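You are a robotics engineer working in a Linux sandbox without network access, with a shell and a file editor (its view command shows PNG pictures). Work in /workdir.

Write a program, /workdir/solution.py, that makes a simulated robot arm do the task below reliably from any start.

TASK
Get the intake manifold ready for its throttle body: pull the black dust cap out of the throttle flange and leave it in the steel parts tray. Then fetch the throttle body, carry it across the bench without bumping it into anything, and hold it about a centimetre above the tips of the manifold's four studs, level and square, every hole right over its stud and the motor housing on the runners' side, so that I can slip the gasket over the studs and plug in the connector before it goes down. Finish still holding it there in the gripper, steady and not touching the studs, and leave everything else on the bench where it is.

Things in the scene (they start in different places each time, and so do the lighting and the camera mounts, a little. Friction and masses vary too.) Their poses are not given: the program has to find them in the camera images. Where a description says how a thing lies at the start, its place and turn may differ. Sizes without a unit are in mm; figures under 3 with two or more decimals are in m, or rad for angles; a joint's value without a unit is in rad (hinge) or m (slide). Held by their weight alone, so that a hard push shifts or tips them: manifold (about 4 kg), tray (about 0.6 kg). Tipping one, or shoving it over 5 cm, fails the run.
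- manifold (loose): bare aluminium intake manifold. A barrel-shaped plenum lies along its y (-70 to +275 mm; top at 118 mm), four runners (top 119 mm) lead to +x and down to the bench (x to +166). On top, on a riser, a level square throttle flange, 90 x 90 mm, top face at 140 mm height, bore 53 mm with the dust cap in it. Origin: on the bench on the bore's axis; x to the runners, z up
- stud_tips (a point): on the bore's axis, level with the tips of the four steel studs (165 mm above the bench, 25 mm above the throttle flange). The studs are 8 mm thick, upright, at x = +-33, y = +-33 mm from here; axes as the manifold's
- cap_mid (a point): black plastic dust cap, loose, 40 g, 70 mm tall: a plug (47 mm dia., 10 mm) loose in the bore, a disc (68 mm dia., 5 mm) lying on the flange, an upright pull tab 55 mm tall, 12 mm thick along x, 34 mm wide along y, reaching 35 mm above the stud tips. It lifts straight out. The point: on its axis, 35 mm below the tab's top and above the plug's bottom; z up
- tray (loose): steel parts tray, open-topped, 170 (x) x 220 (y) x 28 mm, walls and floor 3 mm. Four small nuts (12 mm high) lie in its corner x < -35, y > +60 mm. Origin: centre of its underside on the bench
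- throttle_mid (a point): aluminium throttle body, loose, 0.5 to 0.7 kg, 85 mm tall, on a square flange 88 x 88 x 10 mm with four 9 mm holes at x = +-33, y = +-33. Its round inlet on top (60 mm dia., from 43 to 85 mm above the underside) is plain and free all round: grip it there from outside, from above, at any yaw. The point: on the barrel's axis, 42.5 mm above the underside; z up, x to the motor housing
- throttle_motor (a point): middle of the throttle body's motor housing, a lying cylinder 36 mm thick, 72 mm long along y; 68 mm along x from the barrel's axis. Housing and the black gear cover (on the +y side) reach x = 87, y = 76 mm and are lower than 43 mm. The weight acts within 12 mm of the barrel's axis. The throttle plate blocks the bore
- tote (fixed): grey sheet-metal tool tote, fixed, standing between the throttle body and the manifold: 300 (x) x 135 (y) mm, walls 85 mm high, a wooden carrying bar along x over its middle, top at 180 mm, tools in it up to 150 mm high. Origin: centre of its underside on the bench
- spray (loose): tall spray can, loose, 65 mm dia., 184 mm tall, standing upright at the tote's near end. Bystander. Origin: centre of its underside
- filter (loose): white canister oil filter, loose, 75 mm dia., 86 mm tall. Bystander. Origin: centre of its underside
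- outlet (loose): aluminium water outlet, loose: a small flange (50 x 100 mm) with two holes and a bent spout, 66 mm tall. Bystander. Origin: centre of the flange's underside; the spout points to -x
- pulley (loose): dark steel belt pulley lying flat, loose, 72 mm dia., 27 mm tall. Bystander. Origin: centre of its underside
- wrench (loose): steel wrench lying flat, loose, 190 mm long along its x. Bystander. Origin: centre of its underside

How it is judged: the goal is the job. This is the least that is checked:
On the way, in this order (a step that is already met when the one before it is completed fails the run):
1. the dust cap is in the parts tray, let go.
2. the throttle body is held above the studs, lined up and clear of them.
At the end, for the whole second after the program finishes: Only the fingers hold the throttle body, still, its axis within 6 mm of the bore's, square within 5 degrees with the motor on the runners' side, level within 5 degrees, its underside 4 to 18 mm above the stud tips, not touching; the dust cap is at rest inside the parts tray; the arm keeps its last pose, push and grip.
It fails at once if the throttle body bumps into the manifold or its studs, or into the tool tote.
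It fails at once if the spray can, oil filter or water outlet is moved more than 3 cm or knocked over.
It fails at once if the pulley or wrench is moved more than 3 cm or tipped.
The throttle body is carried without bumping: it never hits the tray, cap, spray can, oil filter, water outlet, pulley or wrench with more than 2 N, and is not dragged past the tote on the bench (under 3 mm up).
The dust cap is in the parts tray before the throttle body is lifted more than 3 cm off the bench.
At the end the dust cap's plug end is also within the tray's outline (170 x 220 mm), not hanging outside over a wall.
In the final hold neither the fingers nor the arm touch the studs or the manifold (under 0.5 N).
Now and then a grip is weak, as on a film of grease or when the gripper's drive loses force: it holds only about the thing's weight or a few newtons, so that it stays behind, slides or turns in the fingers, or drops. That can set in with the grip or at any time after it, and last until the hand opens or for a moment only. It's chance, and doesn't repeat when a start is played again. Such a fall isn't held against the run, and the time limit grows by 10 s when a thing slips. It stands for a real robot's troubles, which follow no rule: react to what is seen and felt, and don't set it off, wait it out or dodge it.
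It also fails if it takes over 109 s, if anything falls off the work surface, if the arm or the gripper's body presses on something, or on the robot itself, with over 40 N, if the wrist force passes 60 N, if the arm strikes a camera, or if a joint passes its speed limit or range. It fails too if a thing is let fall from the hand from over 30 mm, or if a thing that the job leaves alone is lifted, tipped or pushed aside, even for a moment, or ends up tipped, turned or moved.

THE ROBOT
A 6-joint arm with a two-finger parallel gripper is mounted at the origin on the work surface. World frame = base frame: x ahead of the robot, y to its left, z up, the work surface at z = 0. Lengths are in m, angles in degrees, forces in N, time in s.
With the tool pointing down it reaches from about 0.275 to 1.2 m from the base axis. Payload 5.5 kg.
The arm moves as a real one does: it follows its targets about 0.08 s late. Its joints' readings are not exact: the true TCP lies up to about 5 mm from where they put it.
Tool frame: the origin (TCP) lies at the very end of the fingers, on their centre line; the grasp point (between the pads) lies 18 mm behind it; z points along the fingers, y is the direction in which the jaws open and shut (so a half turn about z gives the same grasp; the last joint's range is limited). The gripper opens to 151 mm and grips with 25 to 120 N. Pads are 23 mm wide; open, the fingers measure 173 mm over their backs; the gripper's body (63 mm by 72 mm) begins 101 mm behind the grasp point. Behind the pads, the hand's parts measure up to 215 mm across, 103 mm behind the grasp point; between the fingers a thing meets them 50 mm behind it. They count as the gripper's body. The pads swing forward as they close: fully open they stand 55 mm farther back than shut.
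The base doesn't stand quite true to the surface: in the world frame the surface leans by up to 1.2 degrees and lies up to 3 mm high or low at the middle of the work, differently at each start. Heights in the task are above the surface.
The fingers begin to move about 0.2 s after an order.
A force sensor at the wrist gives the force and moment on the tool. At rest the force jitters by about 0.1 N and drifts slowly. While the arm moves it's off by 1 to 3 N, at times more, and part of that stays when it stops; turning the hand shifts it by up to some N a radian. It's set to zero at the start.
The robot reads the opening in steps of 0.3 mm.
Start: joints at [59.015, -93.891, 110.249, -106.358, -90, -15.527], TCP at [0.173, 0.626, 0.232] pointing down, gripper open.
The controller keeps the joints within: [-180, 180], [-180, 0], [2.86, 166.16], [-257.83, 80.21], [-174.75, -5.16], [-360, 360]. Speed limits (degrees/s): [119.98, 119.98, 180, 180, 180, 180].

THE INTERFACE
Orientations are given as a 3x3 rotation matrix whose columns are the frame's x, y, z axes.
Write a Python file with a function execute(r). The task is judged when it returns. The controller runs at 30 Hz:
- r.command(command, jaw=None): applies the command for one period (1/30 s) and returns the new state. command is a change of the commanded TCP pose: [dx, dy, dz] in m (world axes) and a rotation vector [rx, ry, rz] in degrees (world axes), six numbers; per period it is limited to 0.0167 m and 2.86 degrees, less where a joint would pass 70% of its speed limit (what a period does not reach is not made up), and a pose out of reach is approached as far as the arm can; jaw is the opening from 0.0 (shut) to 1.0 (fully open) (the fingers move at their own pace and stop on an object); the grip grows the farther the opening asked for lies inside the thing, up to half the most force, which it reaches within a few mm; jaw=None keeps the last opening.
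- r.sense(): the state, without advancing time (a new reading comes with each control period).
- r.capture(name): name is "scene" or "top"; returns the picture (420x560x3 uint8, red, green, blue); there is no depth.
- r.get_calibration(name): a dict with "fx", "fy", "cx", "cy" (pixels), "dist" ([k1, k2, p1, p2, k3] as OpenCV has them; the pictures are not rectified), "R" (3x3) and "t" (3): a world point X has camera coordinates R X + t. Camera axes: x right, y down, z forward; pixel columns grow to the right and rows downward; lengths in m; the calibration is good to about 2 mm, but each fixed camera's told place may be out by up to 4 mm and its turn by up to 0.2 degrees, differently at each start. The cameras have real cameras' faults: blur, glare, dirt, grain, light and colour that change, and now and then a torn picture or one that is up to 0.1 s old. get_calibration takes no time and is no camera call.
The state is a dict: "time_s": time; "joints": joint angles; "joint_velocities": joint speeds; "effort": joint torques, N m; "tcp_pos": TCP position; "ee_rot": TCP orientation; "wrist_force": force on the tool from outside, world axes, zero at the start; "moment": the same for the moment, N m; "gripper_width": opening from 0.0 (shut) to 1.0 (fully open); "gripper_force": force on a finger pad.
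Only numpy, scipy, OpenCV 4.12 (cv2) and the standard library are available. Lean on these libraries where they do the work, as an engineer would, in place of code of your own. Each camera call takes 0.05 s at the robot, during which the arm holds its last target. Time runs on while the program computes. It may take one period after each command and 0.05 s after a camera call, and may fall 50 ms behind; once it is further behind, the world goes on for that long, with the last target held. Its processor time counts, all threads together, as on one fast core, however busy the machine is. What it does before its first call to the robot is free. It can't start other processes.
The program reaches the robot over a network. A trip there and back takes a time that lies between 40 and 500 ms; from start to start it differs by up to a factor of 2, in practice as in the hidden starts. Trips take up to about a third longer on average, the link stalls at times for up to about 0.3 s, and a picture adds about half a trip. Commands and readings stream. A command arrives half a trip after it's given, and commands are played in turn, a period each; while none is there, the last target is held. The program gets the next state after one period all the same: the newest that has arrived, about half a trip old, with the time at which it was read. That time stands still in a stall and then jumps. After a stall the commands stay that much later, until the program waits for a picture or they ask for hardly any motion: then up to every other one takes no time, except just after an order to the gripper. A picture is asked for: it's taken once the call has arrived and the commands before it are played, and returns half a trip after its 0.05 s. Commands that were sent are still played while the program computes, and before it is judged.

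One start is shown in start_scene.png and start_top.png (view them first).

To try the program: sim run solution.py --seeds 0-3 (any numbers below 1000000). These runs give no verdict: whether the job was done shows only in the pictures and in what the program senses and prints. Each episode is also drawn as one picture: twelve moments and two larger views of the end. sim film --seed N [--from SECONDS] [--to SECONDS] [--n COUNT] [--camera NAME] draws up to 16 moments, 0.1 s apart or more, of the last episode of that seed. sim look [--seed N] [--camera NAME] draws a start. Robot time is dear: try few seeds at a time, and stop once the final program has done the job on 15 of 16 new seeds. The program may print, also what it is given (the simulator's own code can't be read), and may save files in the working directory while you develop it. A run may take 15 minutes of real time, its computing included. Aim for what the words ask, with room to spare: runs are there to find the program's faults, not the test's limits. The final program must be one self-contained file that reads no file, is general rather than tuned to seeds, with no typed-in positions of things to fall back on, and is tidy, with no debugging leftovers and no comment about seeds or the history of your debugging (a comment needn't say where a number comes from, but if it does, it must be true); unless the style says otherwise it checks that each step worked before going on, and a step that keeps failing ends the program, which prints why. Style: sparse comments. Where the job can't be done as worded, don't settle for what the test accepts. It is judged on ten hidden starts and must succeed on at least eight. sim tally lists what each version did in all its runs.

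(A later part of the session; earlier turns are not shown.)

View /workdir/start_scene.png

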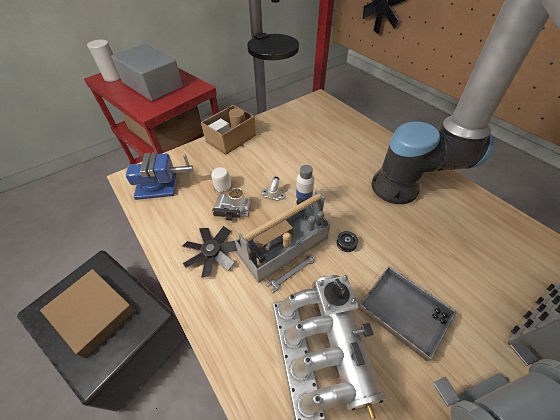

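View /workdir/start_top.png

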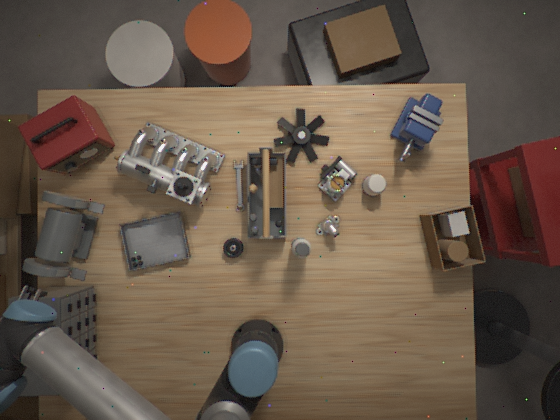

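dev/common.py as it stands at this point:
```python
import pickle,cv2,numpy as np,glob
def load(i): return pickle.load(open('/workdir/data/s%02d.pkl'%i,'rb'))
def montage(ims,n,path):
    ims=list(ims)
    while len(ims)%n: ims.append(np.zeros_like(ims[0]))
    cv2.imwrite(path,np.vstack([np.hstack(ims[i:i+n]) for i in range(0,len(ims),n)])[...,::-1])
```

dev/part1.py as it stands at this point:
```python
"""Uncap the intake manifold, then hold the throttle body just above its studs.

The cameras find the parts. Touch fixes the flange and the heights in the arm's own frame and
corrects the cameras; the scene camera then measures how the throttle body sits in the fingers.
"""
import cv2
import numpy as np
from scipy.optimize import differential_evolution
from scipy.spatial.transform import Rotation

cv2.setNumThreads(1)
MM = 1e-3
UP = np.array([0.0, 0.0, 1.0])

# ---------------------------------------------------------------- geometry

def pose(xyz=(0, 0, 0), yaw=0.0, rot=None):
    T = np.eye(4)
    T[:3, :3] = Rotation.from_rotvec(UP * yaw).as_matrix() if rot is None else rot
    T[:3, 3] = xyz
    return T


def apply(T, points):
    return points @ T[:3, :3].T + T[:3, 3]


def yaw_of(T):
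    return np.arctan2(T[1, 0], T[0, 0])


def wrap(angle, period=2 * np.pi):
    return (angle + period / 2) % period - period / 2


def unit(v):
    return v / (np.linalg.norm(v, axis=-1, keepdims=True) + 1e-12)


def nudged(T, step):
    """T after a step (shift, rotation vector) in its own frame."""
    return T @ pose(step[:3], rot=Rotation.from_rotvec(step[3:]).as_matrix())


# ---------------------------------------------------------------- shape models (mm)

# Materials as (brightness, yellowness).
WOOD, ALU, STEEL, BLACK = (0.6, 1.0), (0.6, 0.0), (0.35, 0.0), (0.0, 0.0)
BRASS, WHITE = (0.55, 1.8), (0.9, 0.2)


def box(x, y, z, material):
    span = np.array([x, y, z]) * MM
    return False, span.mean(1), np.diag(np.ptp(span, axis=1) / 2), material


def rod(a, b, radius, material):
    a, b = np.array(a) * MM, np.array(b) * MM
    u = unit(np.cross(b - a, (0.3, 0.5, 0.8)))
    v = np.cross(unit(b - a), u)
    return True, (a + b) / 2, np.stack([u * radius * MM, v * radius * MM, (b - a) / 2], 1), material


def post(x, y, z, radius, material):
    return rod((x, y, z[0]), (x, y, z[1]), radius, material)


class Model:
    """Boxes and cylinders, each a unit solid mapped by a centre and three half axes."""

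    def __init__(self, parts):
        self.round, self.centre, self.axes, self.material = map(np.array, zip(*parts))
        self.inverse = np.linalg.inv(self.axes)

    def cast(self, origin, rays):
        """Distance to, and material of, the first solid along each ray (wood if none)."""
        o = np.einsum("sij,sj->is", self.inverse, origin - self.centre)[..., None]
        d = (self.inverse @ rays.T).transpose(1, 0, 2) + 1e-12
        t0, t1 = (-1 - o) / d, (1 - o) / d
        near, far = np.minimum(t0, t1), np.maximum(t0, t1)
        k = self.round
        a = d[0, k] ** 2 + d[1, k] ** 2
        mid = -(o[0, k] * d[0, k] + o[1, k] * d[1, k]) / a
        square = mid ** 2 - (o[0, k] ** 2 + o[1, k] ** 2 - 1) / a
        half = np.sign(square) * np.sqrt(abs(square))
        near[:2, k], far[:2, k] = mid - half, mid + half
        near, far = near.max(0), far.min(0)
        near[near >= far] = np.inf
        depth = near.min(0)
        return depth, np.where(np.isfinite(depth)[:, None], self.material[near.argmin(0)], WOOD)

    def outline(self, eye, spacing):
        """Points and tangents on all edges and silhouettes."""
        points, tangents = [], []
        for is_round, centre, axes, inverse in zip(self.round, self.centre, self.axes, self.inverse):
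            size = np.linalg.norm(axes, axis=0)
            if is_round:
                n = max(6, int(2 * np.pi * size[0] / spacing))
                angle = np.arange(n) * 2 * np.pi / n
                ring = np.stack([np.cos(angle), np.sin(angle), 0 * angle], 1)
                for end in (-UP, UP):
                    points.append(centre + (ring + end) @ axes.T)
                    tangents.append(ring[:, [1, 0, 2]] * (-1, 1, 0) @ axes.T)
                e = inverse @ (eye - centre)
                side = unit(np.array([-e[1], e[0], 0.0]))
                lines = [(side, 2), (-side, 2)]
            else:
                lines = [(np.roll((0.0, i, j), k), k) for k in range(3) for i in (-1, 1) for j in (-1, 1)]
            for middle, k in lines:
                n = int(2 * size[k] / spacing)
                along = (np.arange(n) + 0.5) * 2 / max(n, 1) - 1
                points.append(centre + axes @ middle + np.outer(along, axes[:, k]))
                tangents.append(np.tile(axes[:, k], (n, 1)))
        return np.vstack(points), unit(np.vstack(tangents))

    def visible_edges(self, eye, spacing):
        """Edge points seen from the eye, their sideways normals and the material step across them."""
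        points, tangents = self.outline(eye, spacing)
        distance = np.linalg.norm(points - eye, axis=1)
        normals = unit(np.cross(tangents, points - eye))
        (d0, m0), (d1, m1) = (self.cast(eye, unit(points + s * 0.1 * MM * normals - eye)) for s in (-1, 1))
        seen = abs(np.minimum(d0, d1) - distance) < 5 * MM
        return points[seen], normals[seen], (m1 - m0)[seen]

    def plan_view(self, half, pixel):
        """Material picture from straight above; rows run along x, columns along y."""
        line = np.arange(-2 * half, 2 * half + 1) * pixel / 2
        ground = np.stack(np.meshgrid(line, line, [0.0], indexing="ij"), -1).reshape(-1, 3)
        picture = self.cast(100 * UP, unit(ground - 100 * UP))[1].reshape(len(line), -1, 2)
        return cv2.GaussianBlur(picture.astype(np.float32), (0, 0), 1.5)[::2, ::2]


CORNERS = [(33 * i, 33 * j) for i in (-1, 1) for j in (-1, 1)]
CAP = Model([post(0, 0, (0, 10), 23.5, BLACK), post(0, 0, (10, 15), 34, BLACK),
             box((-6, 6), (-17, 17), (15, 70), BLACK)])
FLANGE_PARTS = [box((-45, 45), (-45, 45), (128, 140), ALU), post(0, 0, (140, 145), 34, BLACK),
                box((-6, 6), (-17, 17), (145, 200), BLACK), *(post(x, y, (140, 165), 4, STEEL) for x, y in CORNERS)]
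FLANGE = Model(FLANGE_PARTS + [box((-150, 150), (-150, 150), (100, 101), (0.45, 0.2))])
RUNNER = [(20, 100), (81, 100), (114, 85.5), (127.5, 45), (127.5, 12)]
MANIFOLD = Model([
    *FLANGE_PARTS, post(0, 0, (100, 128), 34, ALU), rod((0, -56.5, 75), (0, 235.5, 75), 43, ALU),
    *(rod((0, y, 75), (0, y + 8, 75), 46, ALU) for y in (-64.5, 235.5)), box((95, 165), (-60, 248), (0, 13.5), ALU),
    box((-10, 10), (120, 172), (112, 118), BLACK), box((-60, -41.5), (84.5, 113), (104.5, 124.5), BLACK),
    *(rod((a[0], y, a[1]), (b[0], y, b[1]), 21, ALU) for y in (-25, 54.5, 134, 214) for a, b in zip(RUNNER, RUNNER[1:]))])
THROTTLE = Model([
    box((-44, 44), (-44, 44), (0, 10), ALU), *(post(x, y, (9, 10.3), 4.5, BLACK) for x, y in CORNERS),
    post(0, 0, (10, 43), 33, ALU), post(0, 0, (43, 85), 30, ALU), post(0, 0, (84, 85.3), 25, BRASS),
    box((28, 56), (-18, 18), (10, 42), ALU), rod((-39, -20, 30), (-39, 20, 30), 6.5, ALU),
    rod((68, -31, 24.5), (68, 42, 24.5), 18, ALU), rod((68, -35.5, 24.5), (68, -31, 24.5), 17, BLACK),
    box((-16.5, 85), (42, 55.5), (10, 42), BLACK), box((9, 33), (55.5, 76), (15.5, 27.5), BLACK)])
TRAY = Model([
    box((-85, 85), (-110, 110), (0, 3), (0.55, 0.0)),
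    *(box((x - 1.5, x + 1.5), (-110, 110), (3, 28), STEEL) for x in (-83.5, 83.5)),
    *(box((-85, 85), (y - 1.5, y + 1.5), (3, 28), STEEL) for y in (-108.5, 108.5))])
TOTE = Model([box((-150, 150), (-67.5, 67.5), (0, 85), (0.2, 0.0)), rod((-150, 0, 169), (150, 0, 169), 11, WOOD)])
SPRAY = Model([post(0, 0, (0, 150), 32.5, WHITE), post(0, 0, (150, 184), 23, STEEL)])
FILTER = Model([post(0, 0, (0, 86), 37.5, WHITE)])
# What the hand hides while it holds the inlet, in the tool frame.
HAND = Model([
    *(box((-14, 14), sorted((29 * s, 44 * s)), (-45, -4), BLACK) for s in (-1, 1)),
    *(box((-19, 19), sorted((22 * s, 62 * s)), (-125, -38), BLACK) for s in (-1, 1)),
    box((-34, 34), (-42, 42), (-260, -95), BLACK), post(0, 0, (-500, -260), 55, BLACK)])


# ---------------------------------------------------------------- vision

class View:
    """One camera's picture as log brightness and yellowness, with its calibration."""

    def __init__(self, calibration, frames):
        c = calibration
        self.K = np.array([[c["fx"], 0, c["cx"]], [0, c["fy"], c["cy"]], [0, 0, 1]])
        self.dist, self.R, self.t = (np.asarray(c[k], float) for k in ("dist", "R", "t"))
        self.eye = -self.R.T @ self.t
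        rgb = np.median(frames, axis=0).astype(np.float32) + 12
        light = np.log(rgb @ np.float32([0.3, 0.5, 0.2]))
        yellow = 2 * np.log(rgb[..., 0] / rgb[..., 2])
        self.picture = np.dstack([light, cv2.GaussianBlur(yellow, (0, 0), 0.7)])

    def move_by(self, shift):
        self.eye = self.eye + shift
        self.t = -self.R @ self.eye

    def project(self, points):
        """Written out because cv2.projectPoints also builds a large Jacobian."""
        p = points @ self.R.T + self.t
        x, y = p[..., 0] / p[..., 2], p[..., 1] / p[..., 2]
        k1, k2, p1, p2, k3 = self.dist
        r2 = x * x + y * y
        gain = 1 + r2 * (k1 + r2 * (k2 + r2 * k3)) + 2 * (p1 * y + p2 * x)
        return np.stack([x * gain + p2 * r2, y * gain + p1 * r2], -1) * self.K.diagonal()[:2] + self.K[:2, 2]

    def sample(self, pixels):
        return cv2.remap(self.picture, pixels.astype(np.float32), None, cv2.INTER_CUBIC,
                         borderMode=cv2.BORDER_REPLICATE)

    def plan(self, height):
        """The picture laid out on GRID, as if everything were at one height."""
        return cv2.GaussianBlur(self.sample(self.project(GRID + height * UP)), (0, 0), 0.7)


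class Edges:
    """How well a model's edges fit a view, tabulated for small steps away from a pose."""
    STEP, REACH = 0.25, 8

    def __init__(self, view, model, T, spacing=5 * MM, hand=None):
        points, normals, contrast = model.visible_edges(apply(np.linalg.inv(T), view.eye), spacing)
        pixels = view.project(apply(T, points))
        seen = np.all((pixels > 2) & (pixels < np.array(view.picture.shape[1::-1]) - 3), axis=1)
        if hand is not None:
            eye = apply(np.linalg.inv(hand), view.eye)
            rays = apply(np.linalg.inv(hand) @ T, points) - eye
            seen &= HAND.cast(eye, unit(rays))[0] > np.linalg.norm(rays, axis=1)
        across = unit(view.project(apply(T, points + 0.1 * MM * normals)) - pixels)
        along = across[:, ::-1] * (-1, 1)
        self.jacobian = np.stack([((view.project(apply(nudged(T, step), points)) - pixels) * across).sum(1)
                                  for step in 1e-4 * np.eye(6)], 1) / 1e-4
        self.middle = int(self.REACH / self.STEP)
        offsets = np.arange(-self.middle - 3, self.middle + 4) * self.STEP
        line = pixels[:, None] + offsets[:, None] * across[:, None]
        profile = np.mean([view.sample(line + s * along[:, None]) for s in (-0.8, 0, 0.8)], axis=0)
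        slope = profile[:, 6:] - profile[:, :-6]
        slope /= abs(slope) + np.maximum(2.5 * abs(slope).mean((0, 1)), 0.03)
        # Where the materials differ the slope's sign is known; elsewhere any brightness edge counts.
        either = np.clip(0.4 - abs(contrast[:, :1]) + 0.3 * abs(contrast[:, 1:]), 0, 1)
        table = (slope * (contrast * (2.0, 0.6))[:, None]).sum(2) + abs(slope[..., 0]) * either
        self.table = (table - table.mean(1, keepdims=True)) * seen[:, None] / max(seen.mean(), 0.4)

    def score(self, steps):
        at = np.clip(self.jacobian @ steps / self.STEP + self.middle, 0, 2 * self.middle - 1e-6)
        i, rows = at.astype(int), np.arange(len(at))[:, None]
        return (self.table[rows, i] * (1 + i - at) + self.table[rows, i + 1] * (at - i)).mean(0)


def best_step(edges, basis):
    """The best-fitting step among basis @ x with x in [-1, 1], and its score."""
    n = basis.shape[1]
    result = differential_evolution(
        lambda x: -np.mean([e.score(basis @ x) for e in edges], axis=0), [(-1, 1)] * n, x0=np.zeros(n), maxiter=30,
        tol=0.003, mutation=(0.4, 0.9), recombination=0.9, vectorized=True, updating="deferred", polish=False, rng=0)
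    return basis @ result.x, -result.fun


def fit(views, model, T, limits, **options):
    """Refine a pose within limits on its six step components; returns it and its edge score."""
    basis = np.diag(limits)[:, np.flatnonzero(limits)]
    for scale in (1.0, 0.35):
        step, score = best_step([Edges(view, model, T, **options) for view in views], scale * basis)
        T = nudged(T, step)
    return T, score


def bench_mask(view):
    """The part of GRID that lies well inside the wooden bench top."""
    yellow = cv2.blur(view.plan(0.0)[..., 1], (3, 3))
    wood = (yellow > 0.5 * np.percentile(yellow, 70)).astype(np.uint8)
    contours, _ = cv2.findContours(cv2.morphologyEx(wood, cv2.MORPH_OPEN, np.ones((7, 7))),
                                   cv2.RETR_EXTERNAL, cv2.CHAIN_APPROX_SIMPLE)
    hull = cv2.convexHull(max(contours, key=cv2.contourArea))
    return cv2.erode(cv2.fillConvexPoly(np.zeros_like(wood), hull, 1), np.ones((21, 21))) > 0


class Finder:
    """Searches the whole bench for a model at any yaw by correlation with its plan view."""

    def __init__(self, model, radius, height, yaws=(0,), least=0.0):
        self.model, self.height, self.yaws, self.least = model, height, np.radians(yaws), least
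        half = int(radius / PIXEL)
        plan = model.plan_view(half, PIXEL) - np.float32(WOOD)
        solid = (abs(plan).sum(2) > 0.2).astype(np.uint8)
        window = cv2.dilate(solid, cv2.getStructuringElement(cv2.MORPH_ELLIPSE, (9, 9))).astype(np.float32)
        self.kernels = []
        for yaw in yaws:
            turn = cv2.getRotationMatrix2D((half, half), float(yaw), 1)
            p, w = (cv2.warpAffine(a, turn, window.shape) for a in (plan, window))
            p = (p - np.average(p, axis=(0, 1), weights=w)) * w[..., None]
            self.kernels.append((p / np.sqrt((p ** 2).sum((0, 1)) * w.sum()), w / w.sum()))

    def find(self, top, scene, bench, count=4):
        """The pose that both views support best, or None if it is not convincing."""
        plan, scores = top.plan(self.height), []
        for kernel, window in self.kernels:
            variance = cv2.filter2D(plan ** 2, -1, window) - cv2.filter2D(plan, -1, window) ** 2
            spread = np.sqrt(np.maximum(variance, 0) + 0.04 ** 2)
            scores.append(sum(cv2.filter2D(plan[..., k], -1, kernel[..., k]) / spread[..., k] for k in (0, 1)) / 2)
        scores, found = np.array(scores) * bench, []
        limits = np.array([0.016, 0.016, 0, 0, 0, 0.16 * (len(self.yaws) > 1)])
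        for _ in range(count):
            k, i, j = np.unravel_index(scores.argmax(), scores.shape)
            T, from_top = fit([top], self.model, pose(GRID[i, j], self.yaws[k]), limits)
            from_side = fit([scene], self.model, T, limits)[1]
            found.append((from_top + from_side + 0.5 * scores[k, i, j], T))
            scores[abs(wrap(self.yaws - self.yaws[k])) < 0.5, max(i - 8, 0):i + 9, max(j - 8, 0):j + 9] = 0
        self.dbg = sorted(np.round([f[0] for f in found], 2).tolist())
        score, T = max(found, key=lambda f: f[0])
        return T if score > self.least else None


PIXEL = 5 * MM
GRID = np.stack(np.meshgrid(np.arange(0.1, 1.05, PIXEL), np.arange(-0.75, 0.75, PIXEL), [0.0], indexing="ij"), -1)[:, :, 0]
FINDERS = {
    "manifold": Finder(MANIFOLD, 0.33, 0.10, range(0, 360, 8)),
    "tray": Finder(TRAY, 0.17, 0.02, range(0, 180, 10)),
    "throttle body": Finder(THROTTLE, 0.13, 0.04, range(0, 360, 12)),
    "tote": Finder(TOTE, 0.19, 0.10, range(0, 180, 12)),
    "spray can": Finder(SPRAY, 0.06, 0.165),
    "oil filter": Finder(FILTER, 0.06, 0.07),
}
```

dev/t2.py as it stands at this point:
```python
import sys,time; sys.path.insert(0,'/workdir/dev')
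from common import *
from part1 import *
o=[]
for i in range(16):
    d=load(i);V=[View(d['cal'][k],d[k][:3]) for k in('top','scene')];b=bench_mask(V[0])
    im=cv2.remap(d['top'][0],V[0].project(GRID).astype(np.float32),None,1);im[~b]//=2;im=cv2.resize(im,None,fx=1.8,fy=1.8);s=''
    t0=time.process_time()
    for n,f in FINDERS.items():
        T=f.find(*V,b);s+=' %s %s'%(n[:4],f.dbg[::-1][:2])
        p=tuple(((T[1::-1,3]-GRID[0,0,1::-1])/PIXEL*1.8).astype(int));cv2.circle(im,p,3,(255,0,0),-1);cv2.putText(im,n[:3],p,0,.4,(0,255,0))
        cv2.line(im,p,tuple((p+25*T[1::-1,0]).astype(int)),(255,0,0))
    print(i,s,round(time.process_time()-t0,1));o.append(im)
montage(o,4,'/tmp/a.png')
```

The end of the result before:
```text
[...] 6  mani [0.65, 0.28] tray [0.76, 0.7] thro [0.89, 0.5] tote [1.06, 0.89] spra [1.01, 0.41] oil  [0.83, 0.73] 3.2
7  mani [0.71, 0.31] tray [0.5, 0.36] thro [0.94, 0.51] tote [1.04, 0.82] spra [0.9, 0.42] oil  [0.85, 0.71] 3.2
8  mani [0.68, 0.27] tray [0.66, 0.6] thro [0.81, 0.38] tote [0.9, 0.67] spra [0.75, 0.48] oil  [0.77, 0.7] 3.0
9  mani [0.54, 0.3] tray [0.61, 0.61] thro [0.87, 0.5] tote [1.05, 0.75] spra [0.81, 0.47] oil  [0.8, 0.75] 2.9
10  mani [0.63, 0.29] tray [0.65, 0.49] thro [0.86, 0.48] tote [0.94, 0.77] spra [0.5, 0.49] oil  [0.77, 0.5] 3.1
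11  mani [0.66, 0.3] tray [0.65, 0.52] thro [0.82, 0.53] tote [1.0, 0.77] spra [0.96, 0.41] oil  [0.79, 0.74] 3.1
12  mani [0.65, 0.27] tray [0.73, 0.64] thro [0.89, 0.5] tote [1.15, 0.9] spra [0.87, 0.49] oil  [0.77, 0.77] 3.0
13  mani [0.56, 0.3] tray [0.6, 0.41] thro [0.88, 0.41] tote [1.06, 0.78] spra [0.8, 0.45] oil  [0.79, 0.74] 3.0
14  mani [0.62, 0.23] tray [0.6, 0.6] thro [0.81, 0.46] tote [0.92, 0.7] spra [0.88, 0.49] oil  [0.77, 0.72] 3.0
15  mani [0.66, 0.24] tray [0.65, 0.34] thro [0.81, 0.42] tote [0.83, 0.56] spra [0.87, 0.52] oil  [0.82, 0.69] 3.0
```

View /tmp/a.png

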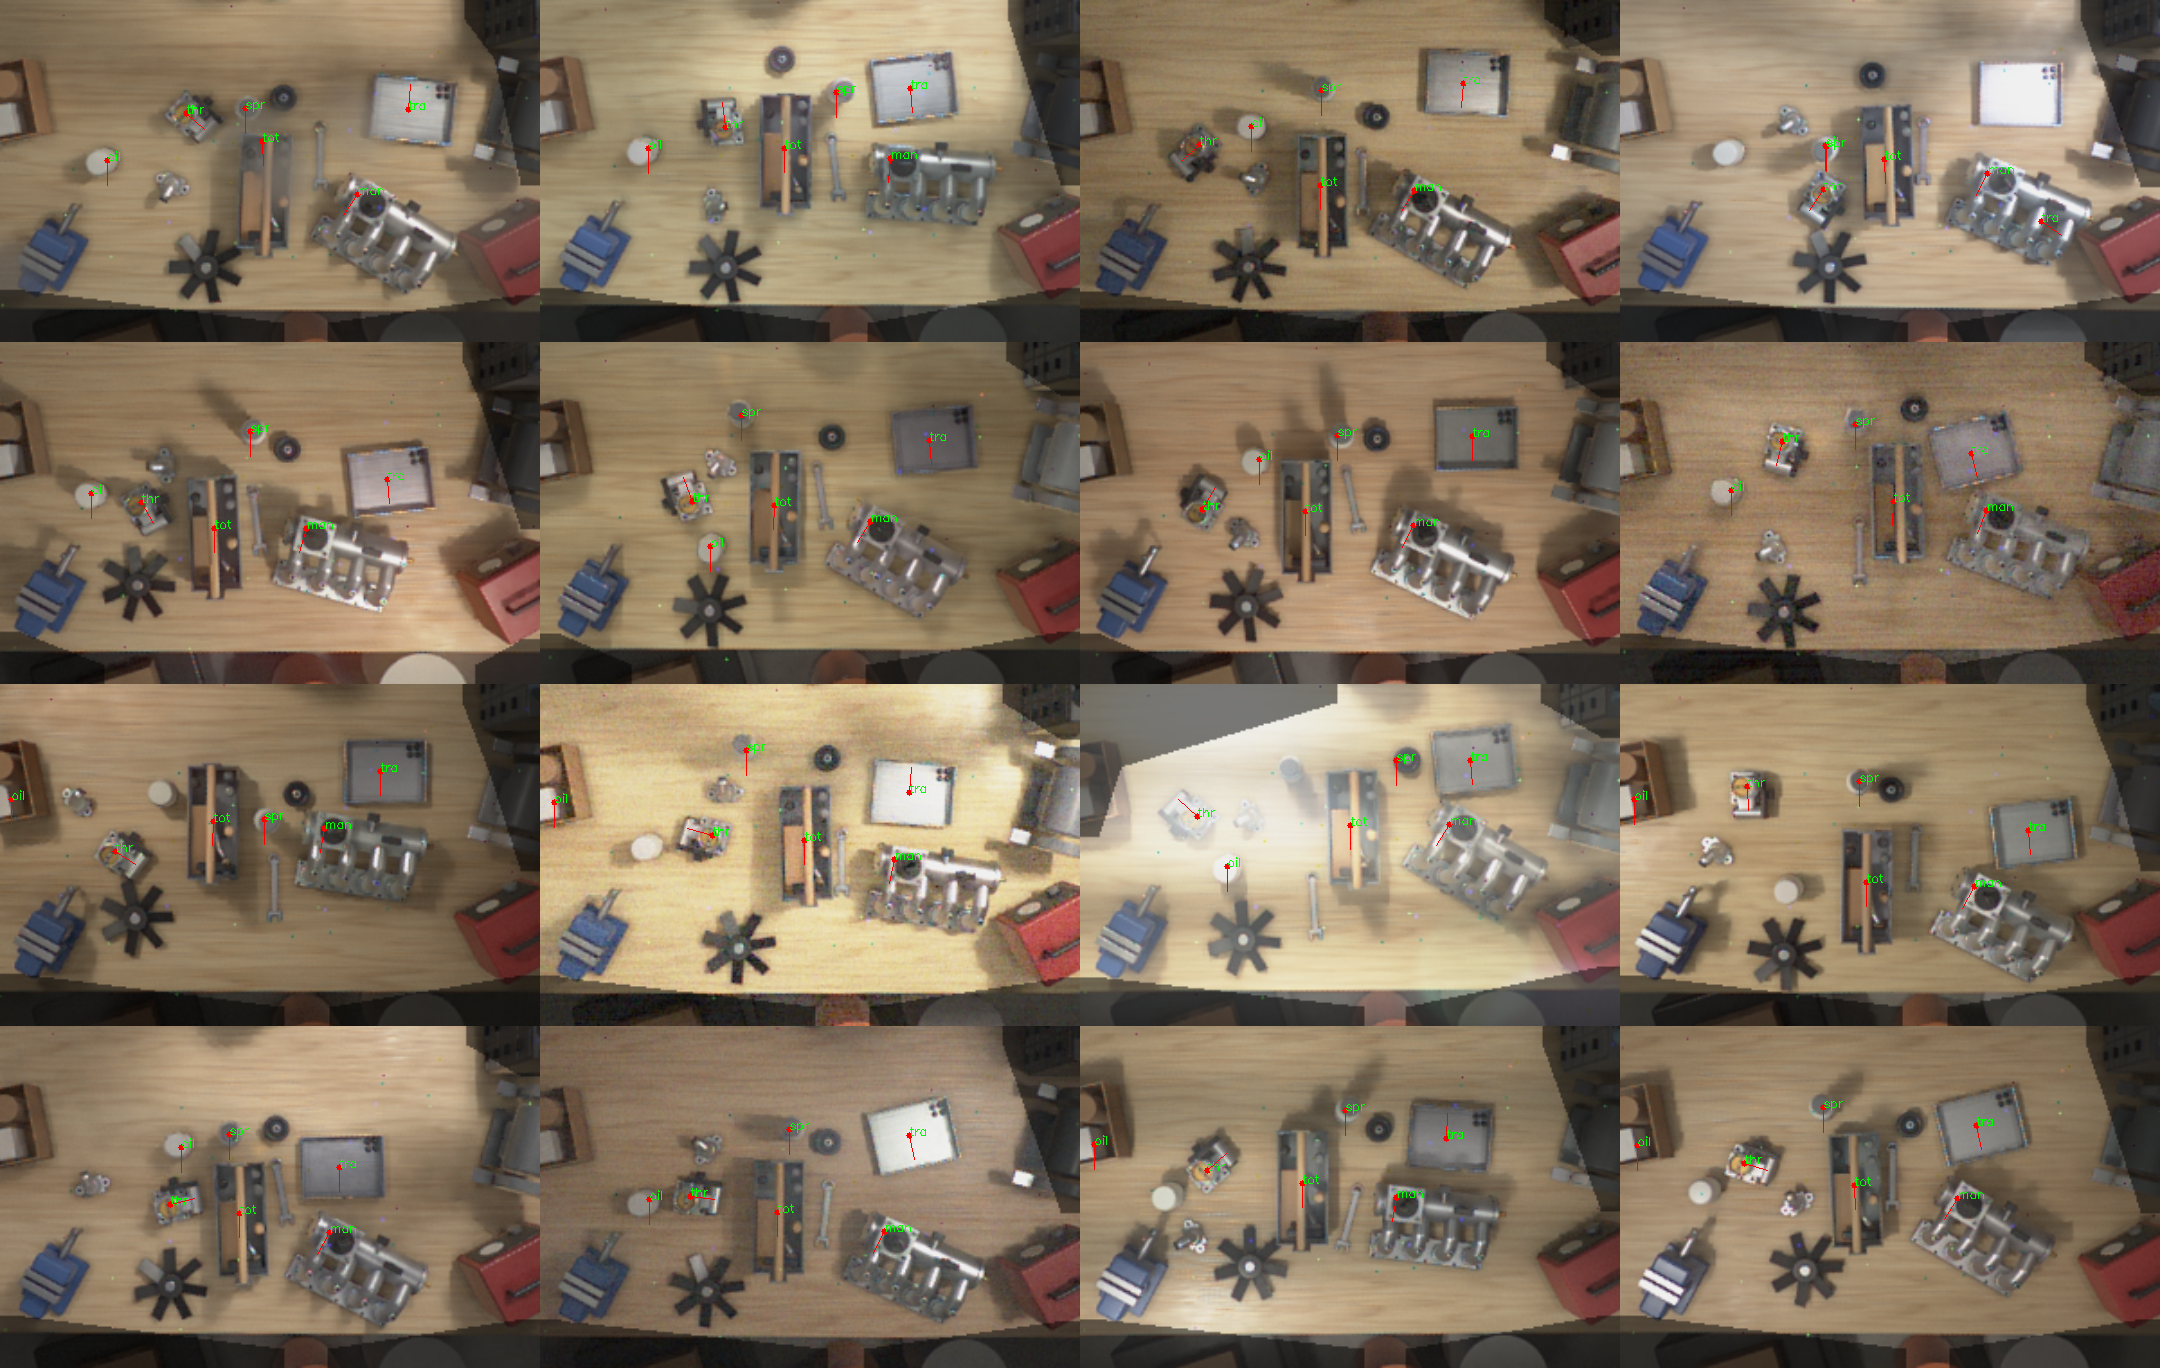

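```bash
cd /workdir; python3 - <<'E'
import re
s=open('dev/part1.py').read()
s=s.replace("""    box((-85, 85), (-110, 110), (0, 3), (0.55, 0.0)),
    *(box((x - 1.5, x + 1.5), (-110, 110), (3, 28), STEEL) for x in (-83.5, 83.5)),
    *(box((-85, 85), (y - 1.5, y + 1.5), (3, 28), STEEL) for y in (-108.5, 108.5))])
""","""    box((-85, 85), (-110, 110), (0, 3), SHINY),
    *(box((x - 1.5, x + 1.5), (-110, 110), (3, 28), SHINY) for x in (-83.5, 83.5)),
    *(box((-85, 85), (y - 1.5, y + 1.5), (3, 28), SHINY) for y in (-108.5, 108.5))])
""").replace("SHINY","ALU")
s=re.sub(r"(TOTE|SPRAY|FILTER) = .*\n","",s)
s=s.replace("""WOOD, ALU, STEEL, BLACK = (0.6, 1.0), (0.6, 0.0), (0.35, 0.0), (0.0, 0.0)
BRASS, WHITE = (0.55, 1.8), (0.9, 0.2)""","WOOD, METAL, STUD, BLACK, BRASS = (0.6, 1.0), (0.6, 0.0), (0.35, 0.0), (0.0, 0.0), (0.55, 1.8)").replace("ALU","METAL").replace("STEEL","STUD")
s=s.replace("p / np.sqrt((p ** 2).sum((0, 1)) * w.sum())","p / np.sqrt((p ** 2).sum((0, 1)) * w.sum() + 1e-3)")
s=s[:s.index('FINDERS = {')]+'''FIND_MANIFOLD = Finder(MANIFOLD, 0.33, 0.10, range(0, 360, 8), 0)
FIND_TRAY = Finder(TRAY, 0.17, 0.02, range(0, 180, 10), 0)
FIND_THROTTLE = Finder(THROTTLE, 0.13, 0.04, range(0, 360, 12), 0)
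'''
s=s.replace("yaws=(0,), least=0.0","yaws, least").replace("limits = np.array([0.016, 0.016, 0, 0, 0, 0.16 * (len(self.yaws) > 1)])","limits = (0.016, 0.016, 0, 0, 0, 0.16)")
s=s.replace('''class Finder:''','''def footprint(T, x, y):
    """The part of GRID inside a rectangle (mm) of a frame."""
    local = apply(np.linalg.inv(T), GRID)[..., :2] / MM
    return np.all((local > (x[0], y[0])) & (local < (x[1], y[1])), axis=-1)


class Finder:''')
open('dev/part1.py','w').write(s)
E
cat > dev/t2.py <<'E'
import sys,time; sys.path.insert(0,'/workdir/dev')
from common import *
from part1 import *
o=[]
for i in range(16):
    d=load(i);V=[View(d['cal'][k],d[k][:3]) for k in('top','scene')];b=bench_mask(V[0])
    im=cv2.remap(d['top'][0],V[0].project(GRID).astype(np.float32),None,1);im=cv2.resize(im,None,fx=1.8,fy=1.8);s=''
    t0=time.process_time()
    for n,f in dict(man=FIND_MANIFOLD,tray=FIND_TRAY,tb=FIND_THROTTLE).items():
        T=f.find(*V,b);s+=' %s %s'%(n[:4],f.dbg[::-1][:3])
        if n=='man': b=b&~footprint(T,(-100,220),(-120,320))
        p=tuple(((T[1::-1,3]-GRID[0,0,1::-1])/PIXEL*1.8).astype(int));cv2.circle(im,p,3,(255,0,0),-1);cv2.putText(im,n[:3],p,0,.4,(0,255,0))
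        cv2.line(im,p,tuple((p+25*T[1::-1,0]).astype(int)),(255,0,0))
    print(i,s,round(time.process_time()-t0,1));o.append(im)
montage(o,4,'/tmp/a.png')
E
OPENBLAS_NUM_THREADS=1 python3 dev/t2.py
```

View /tmp/a.png

```text
0  man [0.64, 0.27, 0.26] tray [0.49, 0.47, 0.31] tb [1.01, 0.49, 0.49] 2.5
1  man [0.62, 0.28, 0.27] tray [0.58, 0.45, 0.31] tb [0.95, 0.5, 0.5] 2.4
2  man [0.62, 0.27, 0.27] tray [0.49, 0.48, 0.33] tb [0.86, 0.5, 0.36] 2.5
3  man [0.56, 0.29, 0.29] tray [0.56, 0.51, 0.29] tb [0.82, 0.51, 0.37] 2.5
4  man [0.62, 0.28, 0.27] tray [0.57, 0.35, 0.35] tb [0.86, 0.47, 0.38] 2.6
5  man [0.72, 0.31, 0.29] tray [0.52, 0.45, 0.33] tb [0.94, 0.5, 0.4] 2.6
6  man [0.65, 0.28, 0.28] tray [0.63, 0.58, 0.4] tb [0.89, 0.5, 0.37] 2.6
7  man [0.71, 0.31, 0.29] tray [0.49, 0.28, 0.26] tb [0.94, 0.51, 0.48] 2.6
8  man [0.68, 0.27, 0.25] tray [0.53, 0.5, 0.29] tb [0.81, 0.38, 0.37] 2.6
9  man [0.54, 0.3, 0.27] tray [0.55, 0.55, 0.26] tb [0.87, 0.5, 0.46] 2.6
10  man [0.63, 0.29, 0.29] tray [0.52, 0.44, 0.28] tb [0.86, 0.48, 0.39] 2.5
11  man [0.66, 0.3, 0.27] tray [0.54, 0.45, 0.29] tb [0.82, 0.53, 0.42] 2.6
12  man [0.65, 0.27, 0.26] tray [0.59, 0.56, 0.33] tb [0.89, 0.5, 0.4] 2.7
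13  man [0.56, 0.3, 0.25] tray [0.57, 0.39, 0.31] tb [0.88, 0.41, 0.39] 2.6
14  man [0.62, 0.23, 0.22] tray [0.5, 0.5, 0.26] tb [0.81, 0.46, 0.42] 2.7
15  man [0.66, 0.24, 0.22] tray [0.57, 0.34, 0.23] tb [0.81, 0.42, 0.39] 2.6
```

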